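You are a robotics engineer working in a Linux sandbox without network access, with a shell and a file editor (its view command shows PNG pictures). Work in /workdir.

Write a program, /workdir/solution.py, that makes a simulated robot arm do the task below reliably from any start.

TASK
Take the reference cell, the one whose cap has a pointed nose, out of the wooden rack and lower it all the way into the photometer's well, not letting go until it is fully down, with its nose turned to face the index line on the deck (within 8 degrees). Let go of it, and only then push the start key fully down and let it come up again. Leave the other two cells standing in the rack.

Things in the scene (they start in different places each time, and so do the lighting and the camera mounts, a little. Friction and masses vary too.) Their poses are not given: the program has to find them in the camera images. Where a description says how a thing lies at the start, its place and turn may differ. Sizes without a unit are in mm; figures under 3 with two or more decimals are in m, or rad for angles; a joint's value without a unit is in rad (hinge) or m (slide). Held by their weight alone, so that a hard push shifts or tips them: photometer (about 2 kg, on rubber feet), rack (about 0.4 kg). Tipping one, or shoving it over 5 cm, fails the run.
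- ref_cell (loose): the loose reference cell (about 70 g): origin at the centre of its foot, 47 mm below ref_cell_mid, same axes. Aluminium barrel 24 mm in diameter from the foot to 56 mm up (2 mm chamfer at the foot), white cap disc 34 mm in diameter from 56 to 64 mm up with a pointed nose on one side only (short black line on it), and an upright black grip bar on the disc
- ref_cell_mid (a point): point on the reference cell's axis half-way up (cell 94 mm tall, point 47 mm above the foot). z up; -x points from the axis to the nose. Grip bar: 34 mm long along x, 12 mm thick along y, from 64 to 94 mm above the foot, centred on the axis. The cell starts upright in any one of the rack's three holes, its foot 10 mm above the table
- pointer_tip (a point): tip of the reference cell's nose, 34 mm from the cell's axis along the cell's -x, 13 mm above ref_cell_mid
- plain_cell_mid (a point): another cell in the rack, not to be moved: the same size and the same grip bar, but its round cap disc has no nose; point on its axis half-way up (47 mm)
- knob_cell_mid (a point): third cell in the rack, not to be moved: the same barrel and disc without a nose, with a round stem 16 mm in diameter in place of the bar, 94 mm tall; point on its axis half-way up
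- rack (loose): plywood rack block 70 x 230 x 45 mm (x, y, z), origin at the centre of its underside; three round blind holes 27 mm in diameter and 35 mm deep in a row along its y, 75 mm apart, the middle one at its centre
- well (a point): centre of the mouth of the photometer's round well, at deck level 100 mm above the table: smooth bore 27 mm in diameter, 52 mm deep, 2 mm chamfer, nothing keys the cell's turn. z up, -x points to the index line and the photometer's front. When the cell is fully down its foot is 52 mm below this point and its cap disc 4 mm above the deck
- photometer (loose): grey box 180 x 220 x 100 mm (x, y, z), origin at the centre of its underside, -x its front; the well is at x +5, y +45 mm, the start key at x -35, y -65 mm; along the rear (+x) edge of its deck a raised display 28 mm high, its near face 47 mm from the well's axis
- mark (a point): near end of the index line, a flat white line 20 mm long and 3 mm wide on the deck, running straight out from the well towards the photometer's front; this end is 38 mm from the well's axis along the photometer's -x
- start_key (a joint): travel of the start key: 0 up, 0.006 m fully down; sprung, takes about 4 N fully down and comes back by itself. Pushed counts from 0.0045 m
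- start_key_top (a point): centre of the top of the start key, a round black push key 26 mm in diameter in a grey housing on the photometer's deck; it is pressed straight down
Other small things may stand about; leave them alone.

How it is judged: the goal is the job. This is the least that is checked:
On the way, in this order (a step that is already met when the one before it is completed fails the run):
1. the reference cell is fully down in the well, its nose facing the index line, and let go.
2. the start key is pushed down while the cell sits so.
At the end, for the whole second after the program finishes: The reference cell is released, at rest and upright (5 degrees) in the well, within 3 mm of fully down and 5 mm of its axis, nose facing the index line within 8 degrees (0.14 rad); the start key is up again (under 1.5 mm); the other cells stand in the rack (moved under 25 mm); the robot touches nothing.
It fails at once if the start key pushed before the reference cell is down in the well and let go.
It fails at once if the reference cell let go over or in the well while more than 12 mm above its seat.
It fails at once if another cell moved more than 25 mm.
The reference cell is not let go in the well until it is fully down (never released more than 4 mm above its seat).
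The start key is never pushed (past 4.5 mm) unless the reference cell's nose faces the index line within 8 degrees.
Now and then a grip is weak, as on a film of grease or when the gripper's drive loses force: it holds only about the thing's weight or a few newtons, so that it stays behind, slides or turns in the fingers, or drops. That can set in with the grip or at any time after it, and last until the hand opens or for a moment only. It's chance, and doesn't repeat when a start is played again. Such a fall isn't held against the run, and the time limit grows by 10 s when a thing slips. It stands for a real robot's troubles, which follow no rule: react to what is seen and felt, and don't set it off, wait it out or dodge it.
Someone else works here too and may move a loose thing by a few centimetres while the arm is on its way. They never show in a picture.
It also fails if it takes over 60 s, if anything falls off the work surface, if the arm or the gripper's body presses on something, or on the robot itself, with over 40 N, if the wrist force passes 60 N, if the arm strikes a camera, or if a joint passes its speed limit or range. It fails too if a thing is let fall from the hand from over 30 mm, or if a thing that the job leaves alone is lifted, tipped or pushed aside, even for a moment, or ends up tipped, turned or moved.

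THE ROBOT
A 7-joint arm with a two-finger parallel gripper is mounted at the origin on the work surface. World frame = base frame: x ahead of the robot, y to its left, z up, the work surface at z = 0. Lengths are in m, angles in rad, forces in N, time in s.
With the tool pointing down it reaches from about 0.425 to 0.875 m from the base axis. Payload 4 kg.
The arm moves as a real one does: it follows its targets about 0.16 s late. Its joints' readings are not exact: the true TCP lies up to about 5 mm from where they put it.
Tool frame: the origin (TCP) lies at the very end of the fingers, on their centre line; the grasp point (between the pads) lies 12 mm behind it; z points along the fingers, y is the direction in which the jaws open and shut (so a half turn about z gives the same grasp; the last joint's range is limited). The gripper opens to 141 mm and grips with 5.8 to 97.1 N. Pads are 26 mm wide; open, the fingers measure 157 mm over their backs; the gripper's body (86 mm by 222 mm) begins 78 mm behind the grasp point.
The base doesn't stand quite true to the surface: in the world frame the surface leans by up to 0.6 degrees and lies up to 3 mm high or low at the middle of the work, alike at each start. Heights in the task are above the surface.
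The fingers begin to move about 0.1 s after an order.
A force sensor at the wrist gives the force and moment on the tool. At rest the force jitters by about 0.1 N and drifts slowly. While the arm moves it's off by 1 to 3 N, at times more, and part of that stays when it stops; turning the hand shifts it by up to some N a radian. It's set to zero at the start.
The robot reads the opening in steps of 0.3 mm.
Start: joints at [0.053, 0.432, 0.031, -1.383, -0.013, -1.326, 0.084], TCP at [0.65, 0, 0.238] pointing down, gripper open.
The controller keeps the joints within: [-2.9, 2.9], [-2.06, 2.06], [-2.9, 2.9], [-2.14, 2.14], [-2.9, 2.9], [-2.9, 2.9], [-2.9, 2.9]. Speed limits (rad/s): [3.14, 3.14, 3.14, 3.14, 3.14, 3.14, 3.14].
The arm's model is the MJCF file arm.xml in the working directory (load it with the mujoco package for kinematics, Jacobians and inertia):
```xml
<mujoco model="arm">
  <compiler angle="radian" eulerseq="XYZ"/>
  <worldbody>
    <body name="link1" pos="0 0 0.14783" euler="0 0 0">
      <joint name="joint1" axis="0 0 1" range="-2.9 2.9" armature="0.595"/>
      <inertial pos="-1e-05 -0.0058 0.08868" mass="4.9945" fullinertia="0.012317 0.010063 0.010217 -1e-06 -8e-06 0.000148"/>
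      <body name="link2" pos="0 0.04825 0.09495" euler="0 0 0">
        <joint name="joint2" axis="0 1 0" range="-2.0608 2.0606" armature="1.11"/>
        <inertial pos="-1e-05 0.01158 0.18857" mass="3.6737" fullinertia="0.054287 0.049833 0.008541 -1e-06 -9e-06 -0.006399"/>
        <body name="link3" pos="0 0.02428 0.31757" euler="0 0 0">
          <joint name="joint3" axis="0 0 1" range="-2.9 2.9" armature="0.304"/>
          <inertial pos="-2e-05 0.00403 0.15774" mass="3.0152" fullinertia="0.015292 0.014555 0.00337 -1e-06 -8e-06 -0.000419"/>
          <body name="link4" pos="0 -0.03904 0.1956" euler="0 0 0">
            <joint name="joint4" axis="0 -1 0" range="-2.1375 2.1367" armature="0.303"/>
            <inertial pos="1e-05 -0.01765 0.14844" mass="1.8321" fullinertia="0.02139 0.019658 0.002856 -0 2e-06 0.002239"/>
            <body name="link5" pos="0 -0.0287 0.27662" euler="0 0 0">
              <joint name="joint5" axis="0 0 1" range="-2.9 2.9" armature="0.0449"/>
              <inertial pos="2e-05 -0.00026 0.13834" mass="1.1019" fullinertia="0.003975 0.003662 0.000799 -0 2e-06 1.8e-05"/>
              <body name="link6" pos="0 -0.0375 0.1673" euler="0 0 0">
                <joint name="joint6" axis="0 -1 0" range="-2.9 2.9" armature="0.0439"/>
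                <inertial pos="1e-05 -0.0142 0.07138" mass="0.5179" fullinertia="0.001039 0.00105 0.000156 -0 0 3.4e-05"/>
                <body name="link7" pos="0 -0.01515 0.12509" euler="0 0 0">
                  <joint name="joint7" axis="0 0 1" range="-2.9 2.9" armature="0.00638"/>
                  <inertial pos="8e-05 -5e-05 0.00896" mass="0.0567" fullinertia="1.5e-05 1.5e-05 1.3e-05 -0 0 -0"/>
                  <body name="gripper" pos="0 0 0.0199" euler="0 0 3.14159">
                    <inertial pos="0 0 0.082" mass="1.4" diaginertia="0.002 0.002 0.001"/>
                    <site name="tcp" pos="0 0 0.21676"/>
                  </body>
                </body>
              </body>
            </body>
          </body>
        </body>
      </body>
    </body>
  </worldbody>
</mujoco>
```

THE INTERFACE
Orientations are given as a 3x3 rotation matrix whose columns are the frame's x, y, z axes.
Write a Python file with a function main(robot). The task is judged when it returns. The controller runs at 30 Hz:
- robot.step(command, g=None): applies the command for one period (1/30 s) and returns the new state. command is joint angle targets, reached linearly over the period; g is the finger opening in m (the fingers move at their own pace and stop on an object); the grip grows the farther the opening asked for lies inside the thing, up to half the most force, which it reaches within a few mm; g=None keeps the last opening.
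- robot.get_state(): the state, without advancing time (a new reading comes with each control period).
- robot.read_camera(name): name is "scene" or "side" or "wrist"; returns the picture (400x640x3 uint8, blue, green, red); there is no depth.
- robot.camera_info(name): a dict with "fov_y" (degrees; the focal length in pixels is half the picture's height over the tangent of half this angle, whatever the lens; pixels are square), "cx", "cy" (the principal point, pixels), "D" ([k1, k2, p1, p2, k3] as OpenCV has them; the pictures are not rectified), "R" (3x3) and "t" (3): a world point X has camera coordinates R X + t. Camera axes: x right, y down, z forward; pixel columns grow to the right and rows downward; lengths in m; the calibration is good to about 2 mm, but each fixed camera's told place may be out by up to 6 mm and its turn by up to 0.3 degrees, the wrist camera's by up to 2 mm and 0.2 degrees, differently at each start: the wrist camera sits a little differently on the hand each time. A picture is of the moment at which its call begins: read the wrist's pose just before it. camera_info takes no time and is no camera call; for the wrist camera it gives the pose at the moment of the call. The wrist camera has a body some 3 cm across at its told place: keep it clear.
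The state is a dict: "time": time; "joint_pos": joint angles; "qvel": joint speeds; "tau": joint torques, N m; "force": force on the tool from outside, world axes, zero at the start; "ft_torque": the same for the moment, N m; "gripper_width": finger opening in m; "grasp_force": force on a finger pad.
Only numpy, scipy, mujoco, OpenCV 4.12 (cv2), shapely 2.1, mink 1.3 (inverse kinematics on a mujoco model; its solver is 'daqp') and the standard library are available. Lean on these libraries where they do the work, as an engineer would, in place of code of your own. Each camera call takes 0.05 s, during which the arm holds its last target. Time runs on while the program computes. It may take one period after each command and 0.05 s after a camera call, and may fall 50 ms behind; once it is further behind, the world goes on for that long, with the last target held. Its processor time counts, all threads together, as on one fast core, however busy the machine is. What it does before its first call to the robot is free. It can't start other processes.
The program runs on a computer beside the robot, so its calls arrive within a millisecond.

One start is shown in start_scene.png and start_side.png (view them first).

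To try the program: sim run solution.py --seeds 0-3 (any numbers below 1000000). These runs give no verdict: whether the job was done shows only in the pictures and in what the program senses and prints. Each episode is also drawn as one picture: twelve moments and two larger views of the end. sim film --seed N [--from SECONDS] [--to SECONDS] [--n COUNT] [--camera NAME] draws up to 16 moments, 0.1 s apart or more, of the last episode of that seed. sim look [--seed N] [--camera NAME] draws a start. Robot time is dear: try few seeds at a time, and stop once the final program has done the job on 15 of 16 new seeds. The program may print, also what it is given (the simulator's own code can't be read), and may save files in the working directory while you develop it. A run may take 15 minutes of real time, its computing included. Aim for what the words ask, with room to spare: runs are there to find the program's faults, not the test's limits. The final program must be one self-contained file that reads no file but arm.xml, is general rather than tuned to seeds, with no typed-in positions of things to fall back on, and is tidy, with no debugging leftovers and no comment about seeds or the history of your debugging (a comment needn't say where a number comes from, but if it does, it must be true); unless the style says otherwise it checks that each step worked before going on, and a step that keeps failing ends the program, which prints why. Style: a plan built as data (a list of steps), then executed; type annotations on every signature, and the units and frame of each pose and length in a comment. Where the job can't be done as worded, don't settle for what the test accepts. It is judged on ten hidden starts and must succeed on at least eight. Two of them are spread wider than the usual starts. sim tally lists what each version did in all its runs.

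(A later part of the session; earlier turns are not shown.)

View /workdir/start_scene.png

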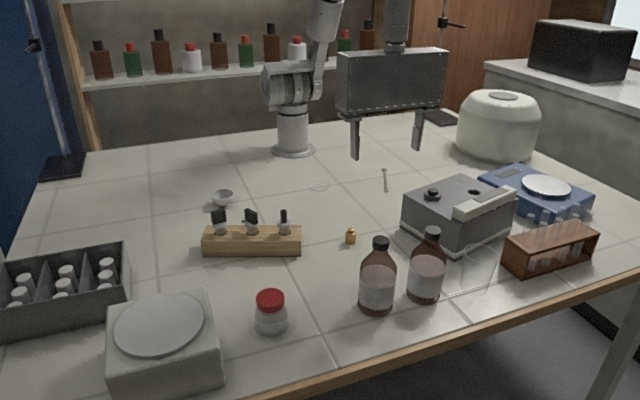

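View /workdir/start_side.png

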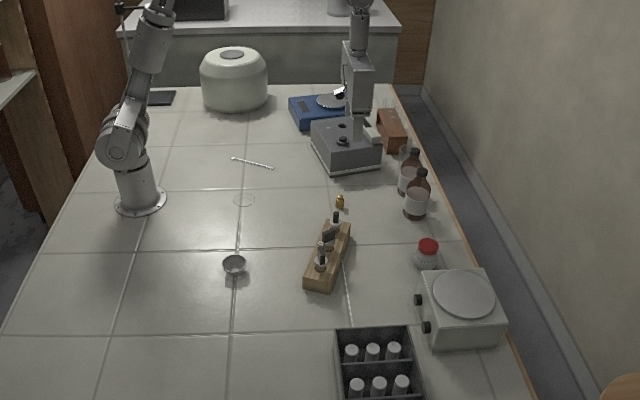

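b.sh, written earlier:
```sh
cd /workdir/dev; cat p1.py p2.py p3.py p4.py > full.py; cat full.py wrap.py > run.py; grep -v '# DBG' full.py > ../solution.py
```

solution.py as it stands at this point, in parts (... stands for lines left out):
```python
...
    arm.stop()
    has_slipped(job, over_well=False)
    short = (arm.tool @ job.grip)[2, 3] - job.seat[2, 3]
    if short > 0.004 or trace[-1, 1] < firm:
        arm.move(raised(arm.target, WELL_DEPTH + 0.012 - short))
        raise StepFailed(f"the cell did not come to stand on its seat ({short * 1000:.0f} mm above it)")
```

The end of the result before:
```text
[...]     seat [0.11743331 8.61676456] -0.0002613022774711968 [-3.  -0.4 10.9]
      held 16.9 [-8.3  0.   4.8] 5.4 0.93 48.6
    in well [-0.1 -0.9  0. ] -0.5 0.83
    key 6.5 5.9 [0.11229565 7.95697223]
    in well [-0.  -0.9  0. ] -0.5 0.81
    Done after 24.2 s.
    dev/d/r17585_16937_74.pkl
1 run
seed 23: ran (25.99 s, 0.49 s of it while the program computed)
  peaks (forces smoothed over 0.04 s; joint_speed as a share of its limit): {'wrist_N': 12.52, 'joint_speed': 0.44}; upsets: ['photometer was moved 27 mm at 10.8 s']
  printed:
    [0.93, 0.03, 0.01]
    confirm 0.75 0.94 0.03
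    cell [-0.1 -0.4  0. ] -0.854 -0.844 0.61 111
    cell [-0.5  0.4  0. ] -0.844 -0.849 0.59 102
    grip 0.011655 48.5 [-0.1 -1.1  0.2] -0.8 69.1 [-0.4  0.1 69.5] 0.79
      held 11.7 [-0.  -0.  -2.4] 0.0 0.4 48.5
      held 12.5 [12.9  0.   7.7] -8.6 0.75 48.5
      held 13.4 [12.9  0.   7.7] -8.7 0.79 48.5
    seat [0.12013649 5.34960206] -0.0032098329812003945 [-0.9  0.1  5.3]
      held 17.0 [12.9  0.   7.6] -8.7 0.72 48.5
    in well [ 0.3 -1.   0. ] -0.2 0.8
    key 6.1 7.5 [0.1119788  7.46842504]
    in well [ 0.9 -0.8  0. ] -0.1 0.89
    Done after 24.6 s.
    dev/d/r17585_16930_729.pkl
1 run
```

```bash
cd /workdir/dev; python - <<'E'
s=open('p4.py').read()
a="    if short > 0.004 or trace[-1, 1] < firm:"
assert a in s
s=s.replace(a,"    # A weak grip lets the seat push the cell up between the fingers, which is seen and not felt.\n    if short > 0.004 or (short < -0.004 and trace[-1, 1] < firm):")
open('p4.py','w').write(s)
E
sh b.sh; cd ..; awk 'length>120{print FILENAME": "FNR": "length}' solution.py; wc -l solution.py; sed -n 1,420p solution.py
```

```bash
cd /workdir; sed -n '421,700p' solution.py
```

```bash
cd /workdir; sed -n '701,1100p' solution.py
```

```text
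solution.py: 260: 125
solution.py: 720: 121
solution.py: 736: 123
solution.py: 769: 121
solution.py: 774: 122
1064 solution.py
"""Put the reference cell into the photometer's well, nose to the index line, and push the start key.

Conventions: lengths are in m, angles in rad, forces in N and times in s. A pose is a 4x4 matrix that takes
a thing's own frame to the world (robot base) frame, unless its comment names another frame. Everything is
measured with the wrist camera, by fitting edge models of the things to its pictures.
"""
from __future__ import annotations

from contextlib import suppress
from dataclasses import dataclass, field
from functools import partial
from itertools import product
from typing import Any, Callable, Iterable, Sequence

import cv2
import mink
import mujoco
import numpy as np
import shapely
from scipy import fft
from scipy.ndimage import map_coordinates
from scipy.spatial import ConvexHull

Array = np.ndarray
cv2.setNumThreads(1)

# Reference cell; heights are above its foot (m).
BARREL_RADIUS, DISC_RADIUS, NOSE_REACH = 0.012, 0.017, 0.034
DISC_BOTTOM, DISC_TOP, CELL_TOP = 0.056, 0.064, 0.094
BAR_LENGTH, BAR_THICKNESS = 0.034, 0.012
# Rack frame (m): the three places where a cell's foot stands, and the height of the top face.
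RACK_SEATS = np.array([[0.0, y, 0.010] for y in (-0.075, 0.0, 0.075)])
RACK_TOP = 0.045
# Photometer frame (m): the cell's foot when fully down, the heights of deck and display, the key's top.
WELL_SEAT = np.array([0.005, 0.045, 0.048])
DECK, DISPLAY_TOP = 0.100, 0.128
KEY_TOP = np.array([-0.035, -0.065, 0.122])


class StepFailed(Exception):
    """A step's own check showed that it did not work."""


class CellLost(StepFailed):
    """The reference cell is neither in the fingers nor where it should be."""


# ---------------------------------------------------------------- geometry

def pose_at(position: Sequence[float], yaw: float = 0.0) -> Array:
    """Upright pose at `position` (m), turned by `yaw` (rad) about z."""
    c, s = np.cos(yaw), np.sin(yaw)
    return np.array([[c, -s, 0, position[0]], [s, c, 0, position[1]], [0, 0, 1, position[2]], [0, 0, 0, 1.0]])


def nudged(pose: Array, delta: Array) -> Array:
    """`pose` shifted by delta[:3] (m) and turned by the rotation vector delta[3:] (rad), both in its own frame."""
    step = np.eye(4)
    step[:3, :3], step[:3, 3] = cv2.Rodrigues(np.asarray(delta[3:], float))[0], delta[:3]
    return pose @ step


def transform(pose: Array, points: Array) -> Array:
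    """Points (m) in the frame of `pose`, expressed in its parent frame."""
    return np.asarray(points) @ pose[:3, :3].T + pose[:3, 3]


def yaw_of(pose: Array) -> float:
    """Heading (rad) of the pose's x axis about z."""
    return float(np.arctan2(pose[1, 0], pose[0, 0]))


def wrap(angle: float) -> float:
    """`angle` (rad) brought into [-pi, pi)."""
    return (angle + np.pi) % (2 * np.pi) - np.pi


def rectangle(x0: float, x1: float, y0: float, y1: float) -> Array:
    """Anticlockwise corners (m) of an axis-aligned rectangle."""
    return np.array([[x0, y0], [x1, y0], [x1, y1], [x0, y1]])


def circle(radius: float, centre: Sequence[float] = (0.0, 0.0)) -> Array:
    """Anticlockwise corners (m) of a polygon that stands in for a circle."""
    angles = np.linspace(0, 2 * np.pi, 32, endpoint=False)
    return radius * np.c_[np.cos(angles), np.sin(angles)] + centre[:2]


def prism(polygon: Array, z0: float, z1: float) -> Array:
    """Corners (m) of `polygon` extruded from height z0 to z1."""
    return np.array([[x, y, z] for z in (z0, z1) for x, y in polygon])


# ---------------------------------------------------------------- edge models

DARK, EITHER, LIGHT = 1, 0, -1  # the shade on an edge's left, compared with that on its right


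def segment(start: Sequence[float], end: Sequence[float], left: int, spacing: float) -> Array:
    """Edge samples `spacing` (m) apart from `start` to `end` (m).

    Each row holds a point (m), the unit tangent there and the shade that shows on the edge's left.
    """
    run = np.subtract(end, start)
    length = np.linalg.norm(run)
    count = max(1, round(length / spacing))
    return np.array([[*(start + share * run), *(run / length), left] for share in (np.arange(count) + 0.5) / count])


def outline(polygon: Array, z: float, inside: int, spacing: float) -> Array:
    """Edge samples `spacing` (m) apart round a level, anticlockwise polygon at height `z` (m)."""
    return np.vstack([segment((*start, z), (*end, z), inside, spacing)
                      for start, end in zip(polygon, np.roll(polygon, -1, axis=0))])


class Model:
    """Edge samples of a thing, and the convex solids that can hide them, in the thing's frame (m)."""

    def __init__(self, edges: Iterable[Array], solids: Iterable[Array] = (),
                 name: str = "reference cell", least_support: float = 0.45) -> None:
        """`least_support` is the share of the visible samples that must lie on edges for the thing to count as seen."""
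        self.name, self.least_support = name, least_support
        rows = np.vstack(list(edges))
        self.points, self.tangents, self.shades = rows[:, :3], rows[:, 3:6], rows[:, 6]
        self.solids = [np.unique(ConvexHull(corners).equations.round(7), axis=0) for corners in solids]

    def unhidden(self, eye: Array) -> Array:
        """Which samples have a free line of sight to `eye` (m, thing's frame)."""
        free = np.ones(len(self.points), bool)
        for planes in self.solids:
            clearance = self.points @ planes[:, :3].T + planes[:, 3] + 0.0004
            rate = (eye - self.points) @ planes[:, :3].T + 1e-12
            crossing = -clearance / rate
            enter = np.where(rate < 0, crossing, 0.0).max(axis=1)
            leave = np.where(rate > 0, crossing, 1.0).min(axis=1)
            free &= enter >= leave
        return free


BAR = rectangle(-BAR_LENGTH / 2, BAR_LENGTH / 2, -BAR_THICKNESS / 2, BAR_THICKNESS / 2)
NOSE = np.array([[-NOSE_REACH, 0.0], [-0.024, -0.010], [-0.014, 0.0], [-0.024, 0.010]])
CAP_SOLIDS = [prism(BAR, DISC_TOP - 0.002, CELL_TOP), prism(circle(DISC_RADIUS), DISC_BOTTOM, DISC_TOP + 0.001)]
CAP_EDGES = [outline(circle(DISC_RADIUS), DISC_TOP, EITHER, 0.003),
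             outline(BAR, DISC_TOP, DARK, 0.002), outline(BAR, CELL_TOP, DARK, 0.002)]
NOSE_EDGES = [outline(NOSE, DISC_TOP, EITHER, 0.002),
              outline(rectangle(-0.0315, -0.0225, -0.0008, 0.0008), DISC_TOP, DARK, 0.002)]
REF_CELL = Model(CAP_EDGES + NOSE_EDGES, CAP_SOLIDS[:1])
# What shows of a cell between the fingers, from its +x side; the origin is on its axis, PINCH (m) above the foot.
# The bar and the foot are drawn a little small, as they appear in the pictures.
PINCH = 0.081
BAR_END, BAR_FOOT, BAR_HEAD = BAR_LENGTH / 2 - 0.0006, DISC_TOP - PINCH, CELL_TOP - PINCH
HELD_EDGES = [segment((BAR_END, -0.005, BAR_FOOT), (BAR_END, 0.005, BAR_FOOT), DARK, 0.0007),
              segment((-BAR_END, 0.0, BAR_HEAD), (-BAR_END, -0.005, BAR_HEAD), DARK, 0.0004),
              segment((BAR_END, -0.006, BAR_HEAD), (BAR_END, -0.006, BAR_FOOT), DARK, 0.006),
              segment((BAR_END, 0.006, BAR_FOOT), (BAR_END, 0.006, BAR_HEAD), DARK, 0.006)]
FOOT_EDGES = [outline(np.roll(circle(BARREL_RADIUS - 0.0006), 5, axis=0), 0.002 - PINCH, LIGHT, 0.003)[:10]]
HELD_BAR, HELD_CELL = Model(HELD_EDGES), Model(HELD_EDGES + FOOT_EDGES)
# A cell on its side, from above: origin on the surface under its middle, x towards the cap. It rests on foot and disc,
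# so its axis rises by LYING_SLOPE (rad); how wide the bar looks depends on how it has rolled.
LYING_SLOPE = np.arctan2(DISC_RADIUS - BARREL_RADIUS, DISC_BOTTOM)
LYING_FOOT = np.array([-CELL_TOP / 2, 0.0, BARREL_RADIUS])
LYING_CELLS = [Model([outline(rectangle(LYING_FOOT[0] + x0, LYING_FOOT[0] + x1, -half, half), DISC_RADIUS, shade, 0.003)
                      for x0, x1, half, shade in ((0.0, DISC_BOTTOM, BARREL_RADIUS, EITHER),
                                                  (DISC_BOTTOM, DISC_TOP, DISC_RADIUS, LIGHT),
                                                  (DISC_TOP, CELL_TOP, bar_half, DARK))])
               for bar_half in (0.008, 0.011, 0.014, 0.0175)]
RACK_OUTLINE, DECK_OUTLINE = rectangle(-0.035, 0.035, -0.115, 0.115), rectangle(-0.090, 0.090, -0.110, 0.110)
RACK = Model([outline(RACK_OUTLINE, RACK_TOP, EITHER, 0.006)]
             + [outline(circle(DISC_RADIUS, seat)[::2], seat[2] + DISC_TOP, EITHER, 0.006) for seat in RACK_SEATS],
             name="rack", least_support=0.22)
DISPLAY = rectangle(0.0525, 0.0875, -0.099, 0.099)
PHOTOMETER = Model([outline(DECK_OUTLINE, DECK, EITHER, 0.010),
                    outline(DISPLAY, DISPLAY_TOP, LIGHT, 0.010),
                    outline(rectangle(0.0565, 0.0803, -0.035, 0.075), DISPLAY_TOP + 0.001, DARK, 0.005),
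                    outline(rectangle(-0.053, -0.033, 0.0435, 0.0465), DECK, LIGHT, 0.002),
                    outline(circle(0.017, WELL_SEAT), DECK, DARK, 0.003),
                    outline(circle(0.0135, KEY_TOP)[::2], KEY_TOP[2] - 0.004, DARK, 0.006)],
                   [prism(DISPLAY, DECK, DISPLAY_TOP)], name="photometer", least_support=0.4)


# ---------------------------------------------------------------- vision

class View:
    """One wrist-camera picture, with its calibration and the part of it that the hand hides."""

    def __init__(self, image: Array, info: dict[str, Any], tool: Array, blind: Iterable[Array]) -> None:
        """`tool` is the TCP's pose at the time; `blind` has the corners (m, tool frame) of solids to leave out."""
        self.tool = tool
        self.rotation, self.shift = np.array(info["R"]), np.array(info["t"])  # world to camera
        self.eye = -self.rotation.T @ self.shift  # m, world
        focal = image.shape[0] / 2 / np.tan(np.radians(info["fov_y"]) / 2)
        self.matrix = np.array([[focal, 0, info["cx"]], [0, focal, info["cy"]], [0, 0, 1]])
        self.distortion = np.array(info["D"], float)
        self.image = image
        self.clear = np.zeros(image.shape[:2], np.uint8)
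        self.clear[4:-4, 4:-4] = 1
        for corners in blind:
            hull = cv2.convexHull(self.project(transform(tool, corners)).round().astype(np.int32))
            cv2.fillConvexPoly(self.clear, hull, 0)
        typical = np.median(image[::8, ::8][self.clear[::8, ::8] > 0], axis=0).astype(np.float32)
        blue, green, red = (cv2.GaussianBlur(channel / level, (0, 0), 0.7)
                            for channel, level in zip(cv2.split(image), typical))
        self.grey = (blue + green + red) / 3  # 1 is the picture's median
        self.warmth = (red - blue) / (red + blue + 0.2)  # 0 on grey
        self.plywood = ((self.warmth > 0.07) & (green - blue > 0.42 * (red - blue))).astype(np.uint8) * self.clear

    def project(self, points: Array) -> Array:
        """Pixels (column, row) of world points (m)."""
        local = points @ self.rotation.T + self.shift
        flat = local[..., :2] / np.maximum(local[..., 2:], 0.01)
        r2 = np.minimum((flat ** 2).sum(axis=-1, keepdims=True), 2.0)
        k1, k2, p1, p2, k3 = self.distortion
        skew = 2 * flat * (flat @ [p2, p1])[..., None] + r2 * [p2, p1]
        return (flat * (1 + r2 * (k1 + r2 * (k2 + r2 * k3))) + skew) * self.matrix[0, 0] + self.matrix[:2, 2]

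    def on_plane(self, pixel: Array, z: float) -> Array:
        """World point (m) at height `z` (m) that shows at `pixel` (column, row)."""
        flat = cv2.undistortPoints(np.array([[pixel]], float), self.matrix, self.distortion)[0, 0]
        ray = self.rotation.T @ [*flat, 1.0]
        return self.eye + ray * (z - self.eye[2]) / ray[2]

    @staticmethod
    def sample(channel: Array, pixels: Array) -> Array:
        """Values of `channel` at sub-pixel places (column, row); zero outside the picture."""
        return map_coordinates(channel, [pixels[..., 1], pixels[..., 0]], order=1, output=np.float32)


HAND_SHADE = prism(rectangle(-0.030, 0.016, -0.140, 0.140), -0.100, -0.089)  # m, tool frame: covers the hand's body


def hand_solids(opening: float) -> list[Array]:
    """Corners (m, tool frame) of convex solids that cover the hand in the picture, at a finger `opening` (m)."""
    solids = [HAND_SHADE]
    for side in (-1, 1):
        inner = opening / 2 - 0.001
        tip = prism(rectangle(-0.014, 0.014, side * inner, side * (inner + 0.010)), 0.001, 0.001)
        root = prism(rectangle(-0.014, 0.015, side * inner, side * (inner + 0.020)), -0.085, -0.085)
        carriage = prism(rectangle(0.0, 0.024, side * inner, side * 0.135), -0.100, -0.089)
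        solids += [np.vstack([tip, root]), carriage]
    return solids


@dataclass
class Fit:
    """A model's pose in a picture; `support` is the share of its visible edge samples that lie on edges."""
    pose: Array
    support: float
    seen: int


def edge_directions(view: View, grid: Array) -> Array:
    """Edge directions on a level `grid` of world points (m), as complex numbers of twice their angle."""
    pixels = view.project(grid).astype(np.float32)
    along, across, energy = 0.0, 0.0, 0.03 ** 2
    for channel, gain in ((view.grey, 1.0), (view.warmth, 2.0)):
        top_view = cv2.remap(channel, pixels, None, cv2.INTER_LINEAR)
        gx, gy = (cv2.Sobel(top_view, cv2.CV_32F, *order, scale=gain / 8) for order in ((1, 0), (0, 1)))
        along, across, energy = along + gy * gy - gx * gx, across - 2 * gx * gy, energy + gx * gx + gy * gy
    clear = cv2.erode(cv2.remap(view.clear, pixels, None, cv2.INTER_NEAREST), None)
    return cv2.GaussianBlur(np.dstack([along, across]) * (clear / energy)[..., None], (0, 0), 0.7).view(np.complex64)[..., 0]


def search(view: View, model: Model, centre: Array, reach: float, yaws: Array, pitch: float, count: int) -> list[Array]:
    """The `count` likeliest upright poses within `reach` (m) of `centre` (m, world), on a grid of `pitch` (m)."""
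    rim = int(np.linalg.norm(model.points[:, :2], axis=1).max() / pitch) + 2
    half = int(np.ceil(reach / pitch))
    axis = (np.arange(fft.next_fast_len(2 * (half + rim) + 1)) - half - rim) * pitch
    plane = np.dstack([*np.meshgrid(axis, axis), np.zeros((len(axis),) * 2)]) + centre
    heights, layer = np.unique(model.points[:, 2], return_inverse=True)
    spectra = fft.fft2(np.array([edge_directions(view, plane + [0, 0, z]) for z in heights]))
    peaks = []
    for yaw in yaws:
        turn = pose_at((0, 0, 0), yaw)
        column, row = (transform(turn, model.points)[:, :2] / pitch + rim).round().astype(int).T
        tx, ty, _ = transform(turn, model.tangents).T
        templates = np.zeros((len(heights), 2 * rim + 1, 2 * rim + 1), np.complex64)
        np.add.at(templates, (layer, row, column), (tx + 1j * ty) ** 2)
        scores = fft.ifft2((spectra * fft.fft2(templates, spectra.shape[1:]).conj()).sum(axis=0)).real
        _, best, _, place = cv2.minMaxLoc(scores[:2 * half + 1, :2 * half + 1])
        peaks.append((best, pose_at(centre + np.append(np.array(place) - half, 0) * pitch, yaw)))
    poses: list[Array] = []
    for _, pose in sorted(peaks, key=lambda peak: -peak[0]):
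        if all(abs(wrap(yaw_of(pose) - yaw_of(other))) > 0.3 or
               np.linalg.norm(pose[:3, 3] - other[:3, 3]) > 4 * pitch for other in poses):
            poses.append(pose)
        if len(poses) == count:
            break
    return poses


def match_edges(view: View, model: Model, pose: Array, span: float) -> tuple[Array, Array, Array, Array]:
    """Look for an edge up to `span` pixels to either side of each visible sample.

    Returns the samples (m, thing's frame), their normals and the edges found (pixels), and weights from 0 to 1.
    """
    pixels = view.project(transform(pose, model.points))
    visible = model.unhidden(transform(np.linalg.inv(pose), view.eye)) & (view.sample(view.clear, pixels) > 0.99)
    points, pixels, shades = model.points[visible], pixels[visible], model.shades[visible, None]
    ahead = view.project(transform(pose, points + 0.001 * model.tangents[visible])) - pixels
    normals = ahead[:, ::-1] * [-1, 1] / np.linalg.norm(ahead, axis=1, keepdims=True)
    offsets = np.arange(-span - 0.5, span + 0.6, 0.25)
    rays = pixels[:, None] + offsets[:, None] * normals[:, None]
    grey, warmth = (view.sample(channel, rays) for channel in (view.grey, view.warmth))
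    grey, warmth, offsets = grey[:, 4:] - grey[:, :-4], warmth[:, 4:] - warmth[:, :-4], offsets[2:-2]
    strength = np.where(shades == EITHER, np.hypot(grey, 2 * warmth), shades * grey)
    is_peak = (strength > np.roll(strength, 1, axis=1)) & (strength >= np.roll(strength, -1, axis=1))
    is_peak[:, [0, -1]] = False
    weights = is_peak * np.clip(strength / 0.08 - 0.15, 0, 1) * (view.sample(view.clear, rays[:, 2:-2]) > 0.99)
    best = np.argmax(weights * np.sqrt(np.abs(strength)) * np.exp(-(offsets / span) ** 2), axis=1)
    return points, normals, pixels + offsets[best, None] * normals, weights[np.arange(len(best)), best]


def refine(view: View, model: Model, guess: Array, slack: Sequence[float],
           spans: Sequence[float] = (6, 4, 2.5, 2.5)) -> Fit:
    """Fit `model` to the picture's edges, starting from the pose `guess`.

    `slack` says how far off the guess may be along (m) and about (rad) the thing's own x, y and z; 0 fixes an axis.
    """
    scale = np.array(slack, float)
    change = np.zeros(6)
    for span in spans:
        pose = nudged(guess, change * scale)
        points, normals, edges, weights = match_edges(view, model, pose, span)
        if len(points) < 10:
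            return Fit(guess, 0.0, len(points))
        misses = [((view.project(transform(nudged(guess, (change + step) * scale), points)) - edges) * normals).sum(1)
                  for step in np.vstack([np.zeros(6), 0.01 * np.eye(6)])]
        jacobian = (np.array(misses[1:]) - misses[0]).T / 0.01
        step = np.zeros(6)
        for _ in range(4):  # reweighted least squares with a Cauchy loss
            robust = weights / (1 + ((misses[0] + jacobian @ step) / (0.25 * span)) ** 2)
            weighted = jacobian.T * robust
            step = -np.linalg.solve(weighted @ jacobian + np.eye(6), weighted @ misses[0] + change)
        change += step
    on_edge = np.abs(misses[0] + jacobian @ step) < 1.0
    return Fit(nudged(guess, change * scale), float(np.mean(weights * on_edge)), len(points))


def turns(centre: float, reach: float, step: float) -> Array:
    """Headings (rad) `step` apart, up to `reach` to either side of `centre`."""
    return centre + np.arange(-reach, reach, step)


def best_fit(view: View, model: Model, guesses: Iterable[Array], slack: Sequence[float],
             spans: Sequence[float] = (6, 4, 2.5, 2.5)) -> Fit:
    """Refine each pose in `guesses` and keep the one that explains the most edge."""
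    return max((refine(view, model, guess, slack, spans) for guess in guesses), key=lambda fit: fit.support * fit.seen)


def find_block(view: View, model: Model, guesses: Iterable[Array]) -> Array:
    """Pose of the rack or the photometer, from the best of the rough poses in `guesses`."""
    fit = best_fit(view, model, guesses, (0.01, 0.01, 0.004, 0.0, 0.0, 0.1))
    if fit.support < model.least_support or fit.seen < 80:
        raise StepFailed(f"the {model.name} is not to be seen")
    return fit.pose


def find_again(view: View, model: Model, pose: Array) -> Array:
    """Pose of a block last seen at `pose`, which someone may have moved by some centimetres since."""
    guesses = search(view, model, pose[:3, 3], 0.07, turns(yaw_of(pose), 0.4, 0.05), 0.003, 2)
    return find_block(view, model, [pose, *guesses])


def find_upright_cell(view: View, foot: Array, reach: float) -> Fit:
    """The reference cell's best upright fit with its foot within `reach` (m) of `foot` (m, world)."""
    guesses = search(view, REF_CELL, foot, reach, turns(0.0, np.pi, 0.1), 0.001, 3)
    return best_fit(view, REF_CELL, guesses, (0.003, 0.003, 0.0, 0.0, 0.0, 0.1), (3, 2.5, 2))


def find_lying_cell(view: View, spot: Array, reach: float) -> Fit:
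    """The best fit of a cell on its side within `reach` (m) of `spot` (m, world, on the surface under it)."""
    fits = [best_fit(view, model, search(view, model, spot, reach, turns(0.0, np.pi, 0.1), 0.002, 2),
                     (0.004, 0.004, 0.0, 0.0, 0.0, 0.1), (4, 3, 2)) for model in LYING_CELLS]
    return max(fits, key=lambda fit: fit.support * fit.seen)


def both_ways(cell: Array) -> tuple[Array, Array]:
    """The pose `cell` and the same half a turn on, which only the nose tells apart."""
    return cell, cell @ pose_at((0, 0, 0), np.pi)


NOSE_SPOTS = Model([outline(NOSE.mean(axis=0) + share * (NOSE - NOSE.mean(axis=0)), DISC_TOP, EITHER, 0.001)
                    for share in (0.3, 0.5, 0.7)], CAP_SOLIDS)


def nose_evidence(view: View, cell: Array) -> float:
    """Share of the nose's place, on a cell in the rack at pose `cell`, that shows something other than plywood."""
    spots = NOSE_SPOTS.points[NOSE_SPOTS.unhidden(transform(np.linalg.inv(cell), view.eye))]
    return float(view.sample(view.clear - view.plywood, view.project(transform(cell, spots))).sum() / (len(spots) + 5))


# ---------------------------------------------------------------- arm

PERIOD = 1 / 30  # s
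TOP_JOINT_SPEED = 2.5  # rad/s
CRASH_FORCE = 28.0  # N at the wrist
FIRM_GRIP = 15.0  # N on a pad
POINT_DOWN = np.diag([1.0, -1.0, -1.0, 1.0])  # the tool's pose in a z-up frame at the TCP
OPEN, AROUND_BAR, SQUEEZE, SHUT = 0.140, 0.040, 0.004, 0.0  # finger openings (m)


def tool_down(position: Sequence[float], yaw: float) -> Array:
    """Pose of the tool pointing down with the TCP at `position` (m) and its x axis heading `yaw` (rad)."""
    return pose_at(position, yaw) @ POINT_DOWN


def raised(pose: Array, height: float) -> Array:
    """`pose` moved up by `height` (m)."""
    return pose_at((0, 0, height)) @ pose


class Arm:
    """Straight-line moves, guarded descents, the fingers and the wrist camera."""

    def __init__(self, robot: Any) -> None:
        self.robot = robot
        self.model = mujoco.MjModel.from_xml_path("arm.xml")
        self.data = mujoco.MjData(self.model)
        self.configuration = mink.Configuration(self.model)
        self.reach_task = mink.FrameTask("tcp", "site", position_cost=1.0, orientation_cost=0.5)
```

```text
        self.posture_task = mink.PostureTask(self.model, cost=0.004)
        self.limits = [mink.ConfigurationLimit(self.model, min_distance_from_limits=0.03)]
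        self.state = robot.get_state()
        self.home = np.array(self.state["joint_pos"])  # rad
        self.joints = self.home.copy()  # last joint targets (rad)
        self.target = self.forward(self.joints)  # last pose asked of the tool
        self.opening = OPEN  # last opening asked of the fingers (m)
        self.camera = transform(np.linalg.inv(self.target), self.look().eye)  # m, tool frame

    def forward(self, joints: Array) -> Array:
        """The tool's pose at the given joint angles (rad)."""
        self.data.qpos[:] = joints
        mujoco.mj_kinematics(self.model, self.data)
        pose = pose_at(self.data.site("tcp").xpos)
        pose[:3, :3] = self.data.site("tcp").xmat.reshape(3, 3)
        return pose

    def inverse(self, pose: Array, start: Array, posture: Array, rounds: int) -> Array:
        """Joint angles (rad) that put the tool at `pose`, found from `start` and near `posture`."""
        self.configuration.update(start)
        self.reach_task.set_target(mink.SE3.from_matrix(pose))
        self.posture_task.set_target(posture)
        for _ in range(rounds):
            velocity = mink.solve_ik(self.configuration, [self.reach_task, self.posture_task], 1.0, "daqp",
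                                     damping=1e-4, limits=self.limits)
            self.configuration.integrate_inplace(velocity, 1.0)
        return self.configuration.q.copy()

    def posture_for(self, pose: Array) -> Array | None:
        """Elbow-up joint angles (rad) that put the tool at `pose`, or None when it is out of reach."""
        bearing = np.arctan2(pose[1, 3], pose[0, 3])
        wrist = wrap(self.home[6] + bearing - np.arctan2(pose[0, 1], -pose[1, 1]))
        for last_joint in (wrist, wrist - 2 * np.pi * np.sign(wrist)):
            guess = np.r_[self.home[0] + bearing, self.home[1:6], np.clip(last_joint, -2.8, 2.8)]
            joints = self.inverse(pose, guess, guess, 12)
            joints = self.inverse(pose, joints, joints, 3)
            if np.abs(self.forward(joints) - pose).max() < 0.001 and abs(joints[2]) < 1.2:
                return joints
        return None

    @property
    def tool(self) -> Array:
        """The tool's pose by the latest joint readings."""
        return self.forward(self.state["joint_pos"])

    @property
    def force(self) -> Array:
        """Latest force on the tool (N, world axes)."""
        return np.array(self.state["force"])

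    @property
    def holding(self) -> bool:
        """Whether the fingers are squeezing something."""
        return self.opening == SQUEEZE and self.state["gripper_width"] > BAR_THICKNESS - 0.004

    def grip_is_weak(self) -> bool:
        """Whether the pads press much more lightly than they were asked to."""
        return self.state["grasp_force"] < FIRM_GRIP

    def command(self, pose: Array, posture: Array | None = None) -> None:
        """Aim the tool at `pose` for one period."""
        joints = self.inverse(pose, self.joints, self.joints if posture is None else posture, 2)
        change = joints - self.joints
        self.joints = self.joints + change / max(1.0, np.abs(change).max() / (TOP_JOINT_SPEED * PERIOD))
        self.target = pose
        self.state = self.robot.step(self.joints, self.opening)
        if self.opening == SQUEEZE and not self.holding:
            self.stop()
            raise CellLost("the cell has slipped out of the fingers")

    def hold(self, duration: float) -> Array:
        """Keep the target for `duration` (s); returns the mean force (N, world axes)."""
        forces = []
        for _ in range(round(duration / PERIOD)):
            self.state = self.robot.step(self.joints, self.opening)
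            forces.append(self.force)
        return np.mean(forces, axis=0)

    def settle(self) -> None:
        """Wait for the arm to catch up with its target and come to rest."""
        self.hold(0.2)
        for _ in range(20):
            if np.abs(self.state["qvel"]).max() < 0.015:
                return
            self.hold(PERIOD)

    def set_fingers(self, opening: float) -> None:
        """Ask for `opening` (m) and wait until the fingers stop."""
        self.opening = opening
        self.hold(0.2)
        for _ in range(20):
            before = self.state["gripper_width"]
            self.hold(2 * PERIOD)
            if abs(self.state["gripper_width"] - before) < 0.0005:
                return

    def move(self, goal: Array, speed: float = 0.3, until: Callable[[], bool] | None = None) -> None:
        """Move the tool in a straight line to the pose `goal` at a mean `speed` (m/s), or stop once `until` holds."""
        start, first, last = self.target, self.joints, self.posture_for(goal)
        if last is None:
            raise StepFailed(f"the arm cannot reach {goal[:3, 3].round(3)}")
        distance = np.linalg.norm(goal[:3, 3] - start[:3, 3])
        duration = max(distance / speed, 2.0 * np.sqrt(distance), np.abs(last - first).max() / 1.2, 0.2)
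        count = int(np.ceil(duration / PERIOD))
        for t in np.arange(1, count + 1) / count:
            share = t ** 3 * (10 - 15 * t + 6 * t * t)
            posture = first + share * (last - first)
            pose = self.forward(posture)  # turning as the joints do takes the way round that joint 7 allows
            pose[:3, 3] = start[:3, 3] + share * (goal[:3, 3] - start[:3, 3])
            self.command(pose, posture)
            if np.linalg.norm(self.force) > CRASH_FORCE:
                self.stop()
                raise StepFailed("the hand ran into something")
            if until is not None and until():
                self.stop()
                return
        self.target = goal

    def rise_to(self, height: float) -> None:
        """Move straight up until the TCP is at least at `height` (m)."""
        if self.target[2, 3] < height - 0.001:
            self.move(raised(self.target, height - self.target[2, 3]))

    def stop(self) -> None:
        """Give up what is left of a motion and stay where the tool is."""
        self.joints = np.array(self.state["joint_pos"])
        self.target = self.tool
        self.settle()

    def feel_down(self, goal: Array, pace: Callable[[float], tuple[float, float]]) -> Array:
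        """Lower the tool towards the pose `goal`, giving way to sideways forces, until it is there or is held up.

        For the height (m) still to go, `pace` gives the speed (m/s) and the upward force (N) at which to stop.
        Returns one row per period: the TCP's height (m) and the upward force (N).
        """
        rest = self.hold(0.1)
        left, aside, trace = self.target[2, 3] - goal[2, 3], np.zeros(2), []
        lag = 8  # periods for the arm to catch up at the end
        while lag:
            speed, limit = pace(left)
            left = max(0.0, left - speed * PERIOD)
            lag -= left == 0.0
            self.command(pose_at((*aside, left)) @ goal)
            push = self.force - rest
            trace.append([self.tool[2, 3], push[2]])
            if push[2] > limit or np.linalg.norm(push) > CRASH_FORCE:
                break
            sideways = np.linalg.norm(push[:2])
            if sideways > 1.5:
                aside += push[:2] / sideways * min(0.0003, 0.00005 * (sideways - 1.5))
        return np.array(trace)

    def look(self, between_fingers: bool = False) -> View:
        """Take a picture with the wrist camera; the fingers' part of it is left out unless `between_fingers`."""
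        self.state = self.robot.get_state()
        info = self.robot.camera_info("wrist")
        blind = [HAND_SHADE] if between_fingers else hand_solids(self.state["gripper_width"])
        return View(self.robot.read_camera("wrist"), info, self.tool, blind)

    def look_from_above(self, point: Array, height: float, yaw: float) -> View:
        """Take a picture from straight over `point` (m, world), with the tool heading `yaw` (rad).

        The TCP goes to `height` (m), or as much higher as the arm needs to get there.
        """
        offset = transform(tool_down((0, 0, 0), yaw), self.camera)
        pose = tool_down((point[0] - offset[0], point[1] - offset[1], height), yaw)
        while self.posture_for(pose) is None and pose[2, 3] < height + 0.15:
            pose = raised(pose, 0.03)
        self.move(pose)
        self.settle()
        return self.look()


# ---------------------------------------------------------------- the job

HOLD = tool_down((0, 0, 0.069), 0.0)  # the tool's pose in the cell's frame: fingertips 5 mm short of the disc
CARRY_HEIGHT = DISPLAY_TOP + 0.015  # of the cell's foot above the surface (m)
CLEAR_HEIGHT = 0.22  # TCP height (m) at which the empty hand is above everything
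WELL_DEPTH = DECK - WELL_SEAT[2]  # m
SPARE_SPOT = np.array([-0.055, 0.020, DECK])  # m, photometer frame: free deck on which to stand a fallen cell
NOSE_TOLERANCE = np.radians(4.0)  # rad
SURVEY_SPOTS = ((0.61, 0.0), (0.72, 0.0), (0.52, 0.0))  # camera places (m, world) that cover the arm's reach
# Footprints and heights (m, each block's own frame) of what the hand has to stay above.
RACK_PARTS = [(shapely.Polygon(RACK_OUTLINE), RACK_TOP),
              *((shapely.Polygon(circle(DISC_RADIUS, seat)), seat[2] + CELL_TOP) for seat in RACK_SEATS)]
PHOTOMETER_PARTS = [(shapely.Polygon(DECK_OUTLINE), DECK), (shapely.Polygon(DISPLAY), DISPLAY_TOP),
                    (shapely.Polygon(circle(0.021, KEY_TOP)), KEY_TOP[2] - 0.008),
                    (shapely.Polygon(circle(0.013, KEY_TOP)), KEY_TOP[2])]


@dataclass
class Job:
    """The arm, and the latest knowledge of the scene; poses are in the world unless said otherwise."""
    arm: Arm
    rack: Array | None = None
    photometer: Array | None = None
    cell: Array | None = None  # where the reference cell rests, or was lost
    lying: bool = False  # it is on its side, and `cell` is the pose of a LYING_CELLS model
    seated: bool = False  # it has been seen standing in the well with its nose to the line
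    first_grip: Array | None = None  # the held cell's pose in the tool frame when the fingers closed
    grip: Array | None = None  # the same, after any slip since
    overviews: list[View] = field(default_factory=list)  # the first picture of each survey

    @property
    def seat(self) -> Array:
        """The pose that the cell is to end in."""
        return self.photometer @ pose_at(WELL_SEAT)

    def tool_for(self, cell: Array) -> Array:
        """The tool pose that puts the held cell at the pose `cell`."""
        return cell @ np.linalg.inv(self.grip)

    def update_photometer(self, view: View) -> None:
        """Find the photometer afresh."""
        self.photometer = find_again(view, PHOTOMETER, self.photometer)

    def ground(self, points: Array, margin: float = 0.0) -> Array:
        """Height (m) of table, rack or photometer under world `points` (m), their outlines grown by `margin` (m)."""
        height = np.full(len(points), (self.rack[2, 3] + self.photometer[2, 3]) / 2)
        for pose, parts in ((self.rack, RACK_PARTS), (self.photometer, PHOTOMETER_PARTS)):
            flat = shapely.points(transform(np.linalg.inv(pose), points)[:, :2])
            for footprint, top in parts:
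                over = shapely.dwithin(footprint, flat, margin)
                height[over] = np.maximum(height[over], pose[2, 3] + top)
        return height


# ---------------------------------------------------------------- steps: finding things

def survey(job: Job) -> None:
    """Find the rack and the photometer in pictures from high above the work area."""
    job.arm.opening = AROUND_BAR
    job.arm.rise_to(CLEAR_HEIGHT)
    job.arm.opening = OPEN
    job.rack = job.photometer = None
    for spot in SURVEY_SPOTS:
        view = job.arm.look_from_above(np.array(spot), 0.44, 0.0)
        if spot == SURVEY_SPOTS[0]:
            job.overviews.append(view)
        count, _, sizes, centres = cv2.connectedComponentsWithStats(view.plywood)
        with suppress(StepFailed):
            if job.rack is None and count > 1:
                wood = view.on_plane(centres[1 + np.argmax(sizes[1:, cv2.CC_STAT_AREA])], RACK_TOP) * [1, 1, 0]
                guesses = search(view, RACK, wood, 0.07, turns(0.0, np.pi / 2, 0.08), 0.004, 4)
                job.rack = find_block(view, RACK, guesses)
        with suppress(StepFailed):
            if job.photometer is None:
                guesses = search(view, PHOTOMETER, view.eye * [1, 1, 0], 0.36, turns(0.0, np.pi, 0.08), 0.004, 4)
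                job.photometer = find_block(view, PHOTOMETER, guesses)
        if job.rack is not None and job.photometer is not None:
            return
    raise StepFailed(f"the {'rack' if job.rack is None else 'photometer'} is not to be seen")


def seek_in_rack(job: Job) -> bool:
    """Look down on the rack and pick out the cell that has a nose, if there is one."""
    heading = wrap(2 * yaw_of(job.rack)) / 2  # rad: the rack lies across the picture
    for _ in range(2):
        aim = job.rack[:3, 3]
        view = job.arm.look_from_above(aim, 0.20, heading)
        job.rack = find_again(view, RACK, job.rack)
        if np.linalg.norm((job.rack[:3, 3] - aim)[:2]) < 0.012:
            break
    cells = [find_upright_cell(view, foot, 0.003).pose for foot in transform(job.rack, RACK_SEATS)]
    ranked = sorted(((max(nose_evidence(view, end) for end in both_ways(cell)), cell) for cell in cells),
                    key=lambda entry: -entry[0])
    for cell in (cell for evidence, cell in ranked if evidence > 0.35):
        # From straight above, the bar hides neither end of the cap.
        view = job.arm.look_from_above(cell[:3, 3], 0.17, heading)
        fit = find_upright_cell(view, cell[:3, 3], 0.004)
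        tail, nose = sorted(both_ways(fit.pose), key=partial(nose_evidence, view))
        if fit.support > REF_CELL.least_support and nose_evidence(view, nose) - nose_evidence(view, tail) > 0.5:
            job.cell, job.lying = nose, False
            return True
    return False


def seek_in_well(job: Job) -> bool:
    """Look down on the well; if the cell stands in it, note whether its nose faces the index line."""
    view = job.arm.look_from_above(transform(job.seat, [0.025, 0.0, 0.0]), 0.23, yaw_of(job.seat))
```

```text
    job.update_photometer(view)
    fit = find_upright_cell(view, job.seat[:3, 3], 0.003)
    error = np.linalg.inv(job.seat) @ fit.pose
    if fit.support < REF_CELL.least_support:
        return False
    job.cell, job.lying, job.seated = fit.pose, False, abs(yaw_of(error)) < NOSE_TOLERANCE
    return True


def seek_near(job: Job, spot: Array) -> bool:
    """Look down on `spot` (m, world) for the cell, standing or lying on the table or the deck."""
    for _ in range(2):
        view = job.arm.look_from_above(spot + [0.02, 0.0, 0.0], CLEAR_HEIGHT, 0.0)
        with suppress(StepFailed):
            job.update_photometer(view)
        options = []
        for level in np.unique(job.ground(spot + prism(circle(0.03), 0.0, 0.0))):
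            if min(abs(level - job.photometer[2, 3] - height) for height in (0.0, DECK)) < 0.005:
                ground = np.append(spot[:2], level)
                options += [(find_upright_cell(view, ground, 0.035), False), (find_lying_cell(view, ground, 0.05), True)]
        options = [(fit, lying) for fit, lying in options
                   if fit.support > 0.35 and abs(job.ground(fit.pose[None, :3, 3])[0] - fit.pose[2, 3]) < 0.005]
        if not options:
            return False
        fit, lying = max(options, key=lambda option: option[0].support)
        if fit.support > 0.6 or np.linalg.norm((fit.pose[:3, 3] - spot)[:2]) < 0.015:
            break
        spot = fit.pose[:3, 3]  # a doubtful fit off to the side: look again from straight above it
    if fit.support < REF_CELL.least_support:
        return False
    job.cell, job.lying = fit.pose, lying
    return True


def darkened_spots(job: Job) -> list[Array]:
    """Places (m, world) on the table or the deck that are darker than in the first survey, as a fallen cell makes them."""
    first, latest = job.overviews[0], job.overviews[-1]
    darker = (latest.grey < 0.75 * first.grey) * latest.clear * first.clear
    for operation, size in ((cv2.MORPH_OPEN, 2), (cv2.MORPH_CLOSE, 7), (cv2.MORPH_OPEN, 5)):
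        darker = cv2.morphologyEx(darker, operation, np.ones((size, size)))
    spots = []
    for pixel, level in product(cv2.connectedComponentsWithStats(darker)[3][1:], (0.0, DECK)):
        spot = latest.on_plane(pixel, level + DISC_RADIUS)
        if abs(job.ground(spot[None])[0] - level) < 0.01:
            spots.append(spot)
    return spots


def locate_cell(job: Job) -> None:
    """Find the reference cell: in the rack at first, and after a loss in the places nearest to where it was lost."""
    job.seated = False
    if job.cell is None:
        places = [seek_in_rack]
    else:
        def distance(point: Array) -> float:
            return float(np.linalg.norm((point - job.cell[:3, 3])[:2]))
        # A cell that is lost over a hole most likely sits in it, so holes count as 3 cm nearer.
        ranked = [(min(map(distance, transform(job.rack, RACK_SEATS))) - 0.03, seek_in_rack),
                  (distance(job.seat[:3, 3]) - 0.03, seek_in_well)]
        ranked += [(distance(spot), partial(seek_near, spot=spot)) for spot in darkened_spots(job)]
        places = [seek for _, seek in sorted(ranked, key=lambda entry: entry[0])[:5]]
    if not any(seek(job) for seek in places):
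        raise StepFailed("the reference cell is not to be seen")


# ---------------------------------------------------------------- steps: righting a fallen cell

AROUND_BARREL = 0.038  # finger opening (m)
# Grips on the barrel that clear the disc: height above the foot (m), and angle (rad) from the cell's axis to the tool's.
# Up to STANDING_SLANT the cell can be stood up with the grip; the others only serve to get it out of a tight place.
BARREL_GRIPS = ((0.024, 0.96), (0.031, 1.08), (0.036, 1.22), (0.020, 1.22), (0.036, 1.48), (0.036, 1.8), (0.036, 2.1))
STANDING_SLANT = 1.25
# Points (m, tool frame) on the parted fingers, and on the hand's body and the camera.
FINGER_POINTS = np.array(list(product((-0.013, 0.0, 0.013), (-0.028, -0.019, 0.019, 0.028), np.linspace(-0.09, 0.0, 10))))
BODY_POINTS = np.array(list(product((-0.043, 0.0, 0.043), np.linspace(-0.111, 0.111, 12), (-0.09, -0.13, -0.18)))
                       + list(product((0.10,), (-0.035, 0.0), (-0.18, -0.21))))


def hand_fits(job: Job, pose: Array) -> bool:
    """Whether the hand can come straight down to the tool pose `pose` without touching anything known."""
    for points, margin, gap in ((FINGER_POINTS, 0.002, -0.002), (BODY_POINTS, 0.010, 0.006)):
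        points = transform(pose, points)
        if np.any(points[:, 2] < job.ground(points, margin) + gap):
            return False
    return all(job.arm.posture_for(raised(pose, height)) is not None for height in (0.0, CLEAR_HEIGHT - pose[2, 3]))


def righting_poses(job: Job) -> tuple[Array, Array]:
    """Tool poses for taking the lying cell by its barrel and for putting it on the deck, upright if the grip allows."""
    axis = nudged(job.cell, np.r_[LYING_FOOT, 0.0, np.pi / 2 - LYING_SLOPE, 0.0])  # z along the cell, x downwards
    for (height, slant), roll, flip in product(BARREL_GRIPS, (0.0, -0.2, 0.2), (0.0, np.pi)):
        hold = nudged(pose_at((0, 0, height), roll), np.r_[0, 0, 0, 0, -slant, 0])
        hold = hold @ tool_down((0, 0, 0.015 * abs(roll) - 0.006), flip)  # the tool's pose in the frame `axis`
        pick = axis @ hold
        if not hand_fits(job, pick):
            continue
        if slant < STANDING_SLANT:
            places = [pose_at(SPARE_SPOT, turn) @ hold for turn in turns(0.0, np.pi, np.pi / 6)]
        else:
            places = [pose_at(SPARE_SPOT + [0.01, 0.015, 0.0], turn) @ np.linalg.inv(job.cell) @ pick
                      for turn in (-np.pi / 2, np.pi / 2)]
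        places = [job.photometer @ place for place in places if hand_fits(job, job.photometer @ place)]
        if places:
            posture = job.arm.posture_for(pick)
            return pick, min(places, key=lambda place: np.abs(job.arm.posture_for(place) - posture).max())
    raise CellLost("the cell lies where the hand cannot get at it")


def right_cell(job: Job) -> None:
    """Take the lying cell by its barrel and put it on the deck, standing if possible."""
    arm = job.arm
    pick, place = righting_poses(job)
    arm.opening = AROUND_BARREL
    arm.move(raised(pick, CLEAR_HEIGHT - pick[2, 3]))
    arm.move(raised(pick, 0.040), speed=0.2)
    arm.settle()
    trace = arm.feel_down(pick, lambda left: (0.025, 3.0))
    arm.stop()
    if trace[-1, 0] > pick[2, 3] + 0.005:
        raise CellLost("the fingers met something on the way down")
    arm.set_fingers(SQUEEZE)
    if abs(arm.state["gripper_width"] - 2 * BARREL_RADIUS) > 0.003:
        arm.set_fingers(AROUND_BARREL)
        raise CellLost("the fingers did not close on the barrel")
    arm.rise_to(CLEAR_HEIGHT)
    arm.move(raised(place, CLEAR_HEIGHT - place[2, 3]))
    arm.move(raised(place, 0.015))
    arm.settle()
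    arm.feel_down(raised(place, -0.012), lambda left: (0.015, 3.0))
    arm.stop()
    arm.set_fingers(0.064)
    arm.move(arm.target @ pose_at((0, 0, -0.07)))
    arm.rise_to(CLEAR_HEIGHT + 0.02)
    if not seek_near(job, transform(job.photometer, SPARE_SPOT)):
        raise CellLost("the cell is not where it was put")
    if job.lying:
        raise StepFailed("the cell is still on its side")


# ---------------------------------------------------------------- steps: from the rack to the well

def follow_cell(job: Job) -> float:
    """Find the standing cell afresh from just above it; returns how far (m) it is from where it was thought to be."""
    view = job.arm.look()
    guesses = search(view, REF_CELL, job.cell[:3, 3], 0.040, turns(yaw_of(job.cell), 0.2, 0.07), 0.0013, 2)
    fit = best_fit(view, REF_CELL, [job.cell, *guesses], (0.003, 0.003, 0.0, 0.0, 0.0, 0.1), (4, 3, 2, 2))
    moved = float(np.linalg.norm(fit.pose[:3, 3] - job.cell[:3, 3]))
    if fit.support < 0.36 or moved > 0.008:
        raise CellLost("the cell is not where it was last seen")
    job.cell = fit.pose
    return moved


def approach_cell(job: Job) -> None:
    """Bring the parted fingers to just above the bar."""
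    arm = job.arm
    arm.opening = AROUND_BAR
    arm.rise_to(job.cell[2, 3] + CELL_TOP + 0.015)
    for _ in range(4):
        arm.move(raised(job.cell @ HOLD, 0.040))
        arm.settle()
        if follow_cell(job) < 0.004:
            return
    raise StepFailed("the cell does not stay in one place")


def grasp_cell(job: Job) -> None:
    """Lower the fingers round the bar, close them, and note how the cell sits between them."""
    arm = job.arm
    arm.move(raised(job.cell @ HOLD, 0.034))
    trace = arm.feel_down(job.cell @ HOLD, lambda left: (0.025 if left > 0.022 else 0.05, 4.0))
    if trace[-1, 0] > (job.cell @ HOLD)[2, 3] + 0.004:
        arm.stop()
        raise StepFailed("the fingers met something on the way down")
    if follow_cell(job) > 0.004:
        raise StepFailed("the cell has moved")
    arm.set_fingers(SQUEEZE)
    width, force = arm.state["gripper_width"], arm.state["grasp_force"]
    if abs(width - BAR_THICKNESS) > 0.002 or arm.grip_is_weak():
        arm.set_fingers(AROUND_BAR)
        raise StepFailed(f"the grip is poor: {width * 1000:.0f} mm wide, {force:.0f} N")
    view = arm.look(between_fingers=True)
    along, _, below = transform(np.linalg.inv(view.tool), job.cell[:3, 3])
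    pinch = view.tool @ pose_at((along, 0.0, below - PINCH)) @ POINT_DOWN  # the pads square and centre the bar
    fit = refine(view, HELD_BAR, pinch, (0.0004, 0.001, 0.0005, 0.0, 0.0, 0.0), (4, 3, 2, 2))
    job.first_grip = job.grip = np.linalg.inv(view.tool) @ fit.pose @ pose_at((0, 0, -PINCH))


def has_slipped(job: Job, over_well: bool) -> bool:
    """Look between the fingers and update the held cell's pose in the hand.

    A slide shows on the bar. A swing shows on the foot, which stands out only against the dark of the well.
    """
    view = job.arm.look(between_fingers=True)
    model, swings = (HELD_CELL, (0.0, -0.06, 0.06, -0.12, 0.12, -0.18, 0.18)) if over_well else (HELD_BAR, (0.0,))
    slack, spans = (0.0, 0.0, 0.005, 0.0, 0.03 * over_well, 0.0), (4, 3, 2)
    pinch = view.tool @ job.grip @ pose_at((0, 0, PINCH))
    fit = refine(view, model, pinch, slack, spans)
    if fit.support < 0.7:
        guesses = [nudged(pinch, np.r_[0, 0, job.grip[2, 3] - job.first_grip[2, 3] - slide, 0, swing, 0])
                   for slide, swing in product(np.arange(-0.005, 0.021, 0.005), swings)]
        other = best_fit(view, model, guesses, slack, spans)
        fit = other if other.support > fit.support + 0.15 else fit
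    grip = np.linalg.inv(view.tool) @ fit.pose @ pose_at((0, 0, -PINCH))
    if fit.support > 0.55:
        job.grip = grip if np.abs((grip - job.first_grip)[:3, 3]).max() > 0.0025 else job.first_grip
    return job.grip is not job.first_grip


def lift_cell(job: Job) -> None:
    """Raise the cell straight up to carrying height; if the grip gives on the way, put it back to grip it anew."""
    arm = job.arm
    rest = arm.target
    top = raised(rest, job.photometer[2, 3] + CARRY_HEIGHT - job.cell[2, 3])
    arm.move(top, until=arm.grip_is_weak)
    arm.settle()
    if has_slipped(job, over_well=False) or arm.grip_is_weak() or arm.target[2, 3] < top[2, 3] - 0.002:
        rest = raised(rest, job.tool_for(job.cell)[2, 3] - rest[2, 3])
        arm.move(raised(rest, np.clip(arm.target[2, 3] - rest[2, 3], 0.0, 0.045)), speed=0.1)
        arm.feel_down(raised(rest, -0.003), lambda left: (0.025, 4.0))
        arm.stop()
        arm.set_fingers(AROUND_BAR)
        raise StepFailed("the grip is weak")


def carry_cell(job: Job) -> None:
    """Bring the cell over the well, turned as it is to end."""
    arm = job.arm
    arm.move(job.tool_for(raised(job.seat, CARRY_HEIGHT - WELL_SEAT[2])))
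    arm.settle()
    has_slipped(job, over_well=False)
    job.update_photometer(arm.look())


def align_cell(job: Job) -> None:
    """Line the cell's foot up just above the well's mouth, following the photometer if it is moved."""
    arm = job.arm
    for _ in range(5):
        goal = job.tool_for(raised(job.seat, WELL_DEPTH + 0.010))
        arm.move(goal)
        arm.settle()
        before = job.seat[:2, 3]
        job.update_photometer(arm.look())
        if np.linalg.norm(job.seat[:2, 3] - before) < 0.004:
            has_slipped(job, over_well=True)
            if np.linalg.norm((goal @ job.grip - job.seat)[:2, 3]) < 0.002:
                return
    raise StepFailed("the cell does not come into line with the well")


def lower_cell(job: Job) -> None:
    """Lower the cell until it is felt to stand on the bottom of the well."""
    arm = job.arm
    beyond, firm = 0.010, 4.0  # m past the seat, as the cell may slide in the fingers; N that count as contact

    def pace(left: float) -> tuple[float, float]:
        """Slow and light at the mouth and at the bottom; firmer in between, where a tilted cell rubs on the bore."""
        return (0.030, 12.0) if 0.008 < left - beyond < WELL_DEPTH - 0.008 else (0.015, firm)

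    trace = arm.feel_down(raised(job.tool_for(job.seat), -beyond), pace)
    arm.stop()
    has_slipped(job, over_well=False)
    short = (arm.tool @ job.grip)[2, 3] - job.seat[2, 3]
    # A weak grip lets the seat push the cell up between the fingers, which is seen and not felt.
    if short > 0.004 or (short < -0.004 and trace[-1, 1] < firm):
        arm.move(raised(arm.target, WELL_DEPTH + 0.012 - short))
        raise StepFailed(f"the cell did not come to stand on its seat ({short * 1000:.0f} mm above it)")


def release_cell(job: Job) -> None:
    """Let go of the cell and draw the fingers clear of it."""
    job.arm.set_fingers(AROUND_BAR)
    if job.arm.state["gripper_width"] < AROUND_BAR - 0.005:
        raise StepFailed("the fingers did not open")
    job.arm.move(raised(job.arm.target, 0.050))


def check_cell(job: Job) -> None:
    """The cell must be seen standing in the well with its nose to the index line."""
    if not seek_in_well(job):
        raise CellLost("the cell is not in the well")
    if not job.seated:
        raise StepFailed("the nose does not face the index line")


def push_key(job: Job) -> None:
    """Push the start key down to its stop with the shut fingers, and let it come up again."""
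    arm = job.arm
    arm.opening = SHUT
    key = tool_down(KEY_TOP, 0.0)  # the tool's pose on the key, photometer frame
    for height in (0.040, 0.010):
        arm.move(raised(job.photometer @ key, height))
        arm.settle()
        job.update_photometer(arm.look())
    arm.move(raised(job.photometer @ key, 0.008))
    trace = arm.feel_down(raised(job.photometer @ key, -0.013), lambda left: (0.012, 7.0))
    arm.hold(0.1)
    arm.stop()
    arm.move(raised(arm.target, 0.050))
    untouched = trace[trace[:, 1] < 0.9]
    travel = untouched[-1, 0] - trace[-1, 0] if len(untouched) else 0.0
    depth = (job.photometer @ key)[2, 3] - trace[-1, 0]
    if trace[-1, 1] < 7.0 or travel < 0.0035 or depth < 0.002:
        raise StepFailed(f"the key gave way by {travel * 1000:.1f} mm only")


# ---------------------------------------------------------------- the plan

@dataclass(frozen=True)
class Step:
    """One action of the plan, the action to go back to when its check fails, and when it is needed."""
    action: Callable[[Job], None]
    retry_from: Callable[[Job], None]
    needed: Callable[[Job], bool] = lambda job: True


def unseated(job: Job) -> bool:
    """Whether the cell still has to be put in the well."""
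    return not job.seated


PLAN = [
    Step(survey, retry_from=survey),
    Step(locate_cell, retry_from=survey),
    Step(right_cell, retry_from=right_cell, needed=lambda job: job.lying),
    Step(approach_cell, retry_from=survey, needed=unseated),
    Step(grasp_cell, retry_from=approach_cell, needed=unseated),
    Step(lift_cell, retry_from=approach_cell, needed=unseated),
    Step(carry_cell, retry_from=carry_cell, needed=unseated),
    Step(align_cell, retry_from=carry_cell, needed=unseated),
    Step(lower_cell, retry_from=align_cell, needed=unseated),
    Step(release_cell, retry_from=release_cell, needed=unseated),
    Step(check_cell, retry_from=approach_cell, needed=unseated),
    Step(push_key, retry_from=push_key),
    Step(check_cell, retry_from=approach_cell),
]
MOST_FAILURES = 4  # of any one step


def main(robot: Any) -> None:
    """Carry out the plan, going back where a step fails and giving up where one keeps failing."""
    job = Job(Arm(robot))
    actions = [step.action for step in PLAN]
    failures = [0] * len(PLAN)
    index = 0
    while index < len(PLAN):
        step = PLAN[index]
        try:
            if step.needed(job):
                step.action(job)
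            index += 1
        except StepFailed as failure:
            print(f"{job.arm.state['time']:.1f} s, {step.action.__name__}: {failure}")
            failures[index] += 1
            if failures[index] == MOST_FAILURES:
                print(f"Giving up: {step.action.__name__} keeps failing.")
                return
            if isinstance(failure, CellLost) and job.arm.opening == SQUEEZE:
                job.cell = pose_at(job.arm.tool[:3, 3])
            index = actions.index(survey if isinstance(failure, CellLost) else step.retry_from)
            if job.arm.holding and index <= actions.index(grasp_cell):
                print("Giving up: going back would mean dropping the cell.")
                return
    print(f"Done after {job.arm.state['time']:.1f} s.")
```

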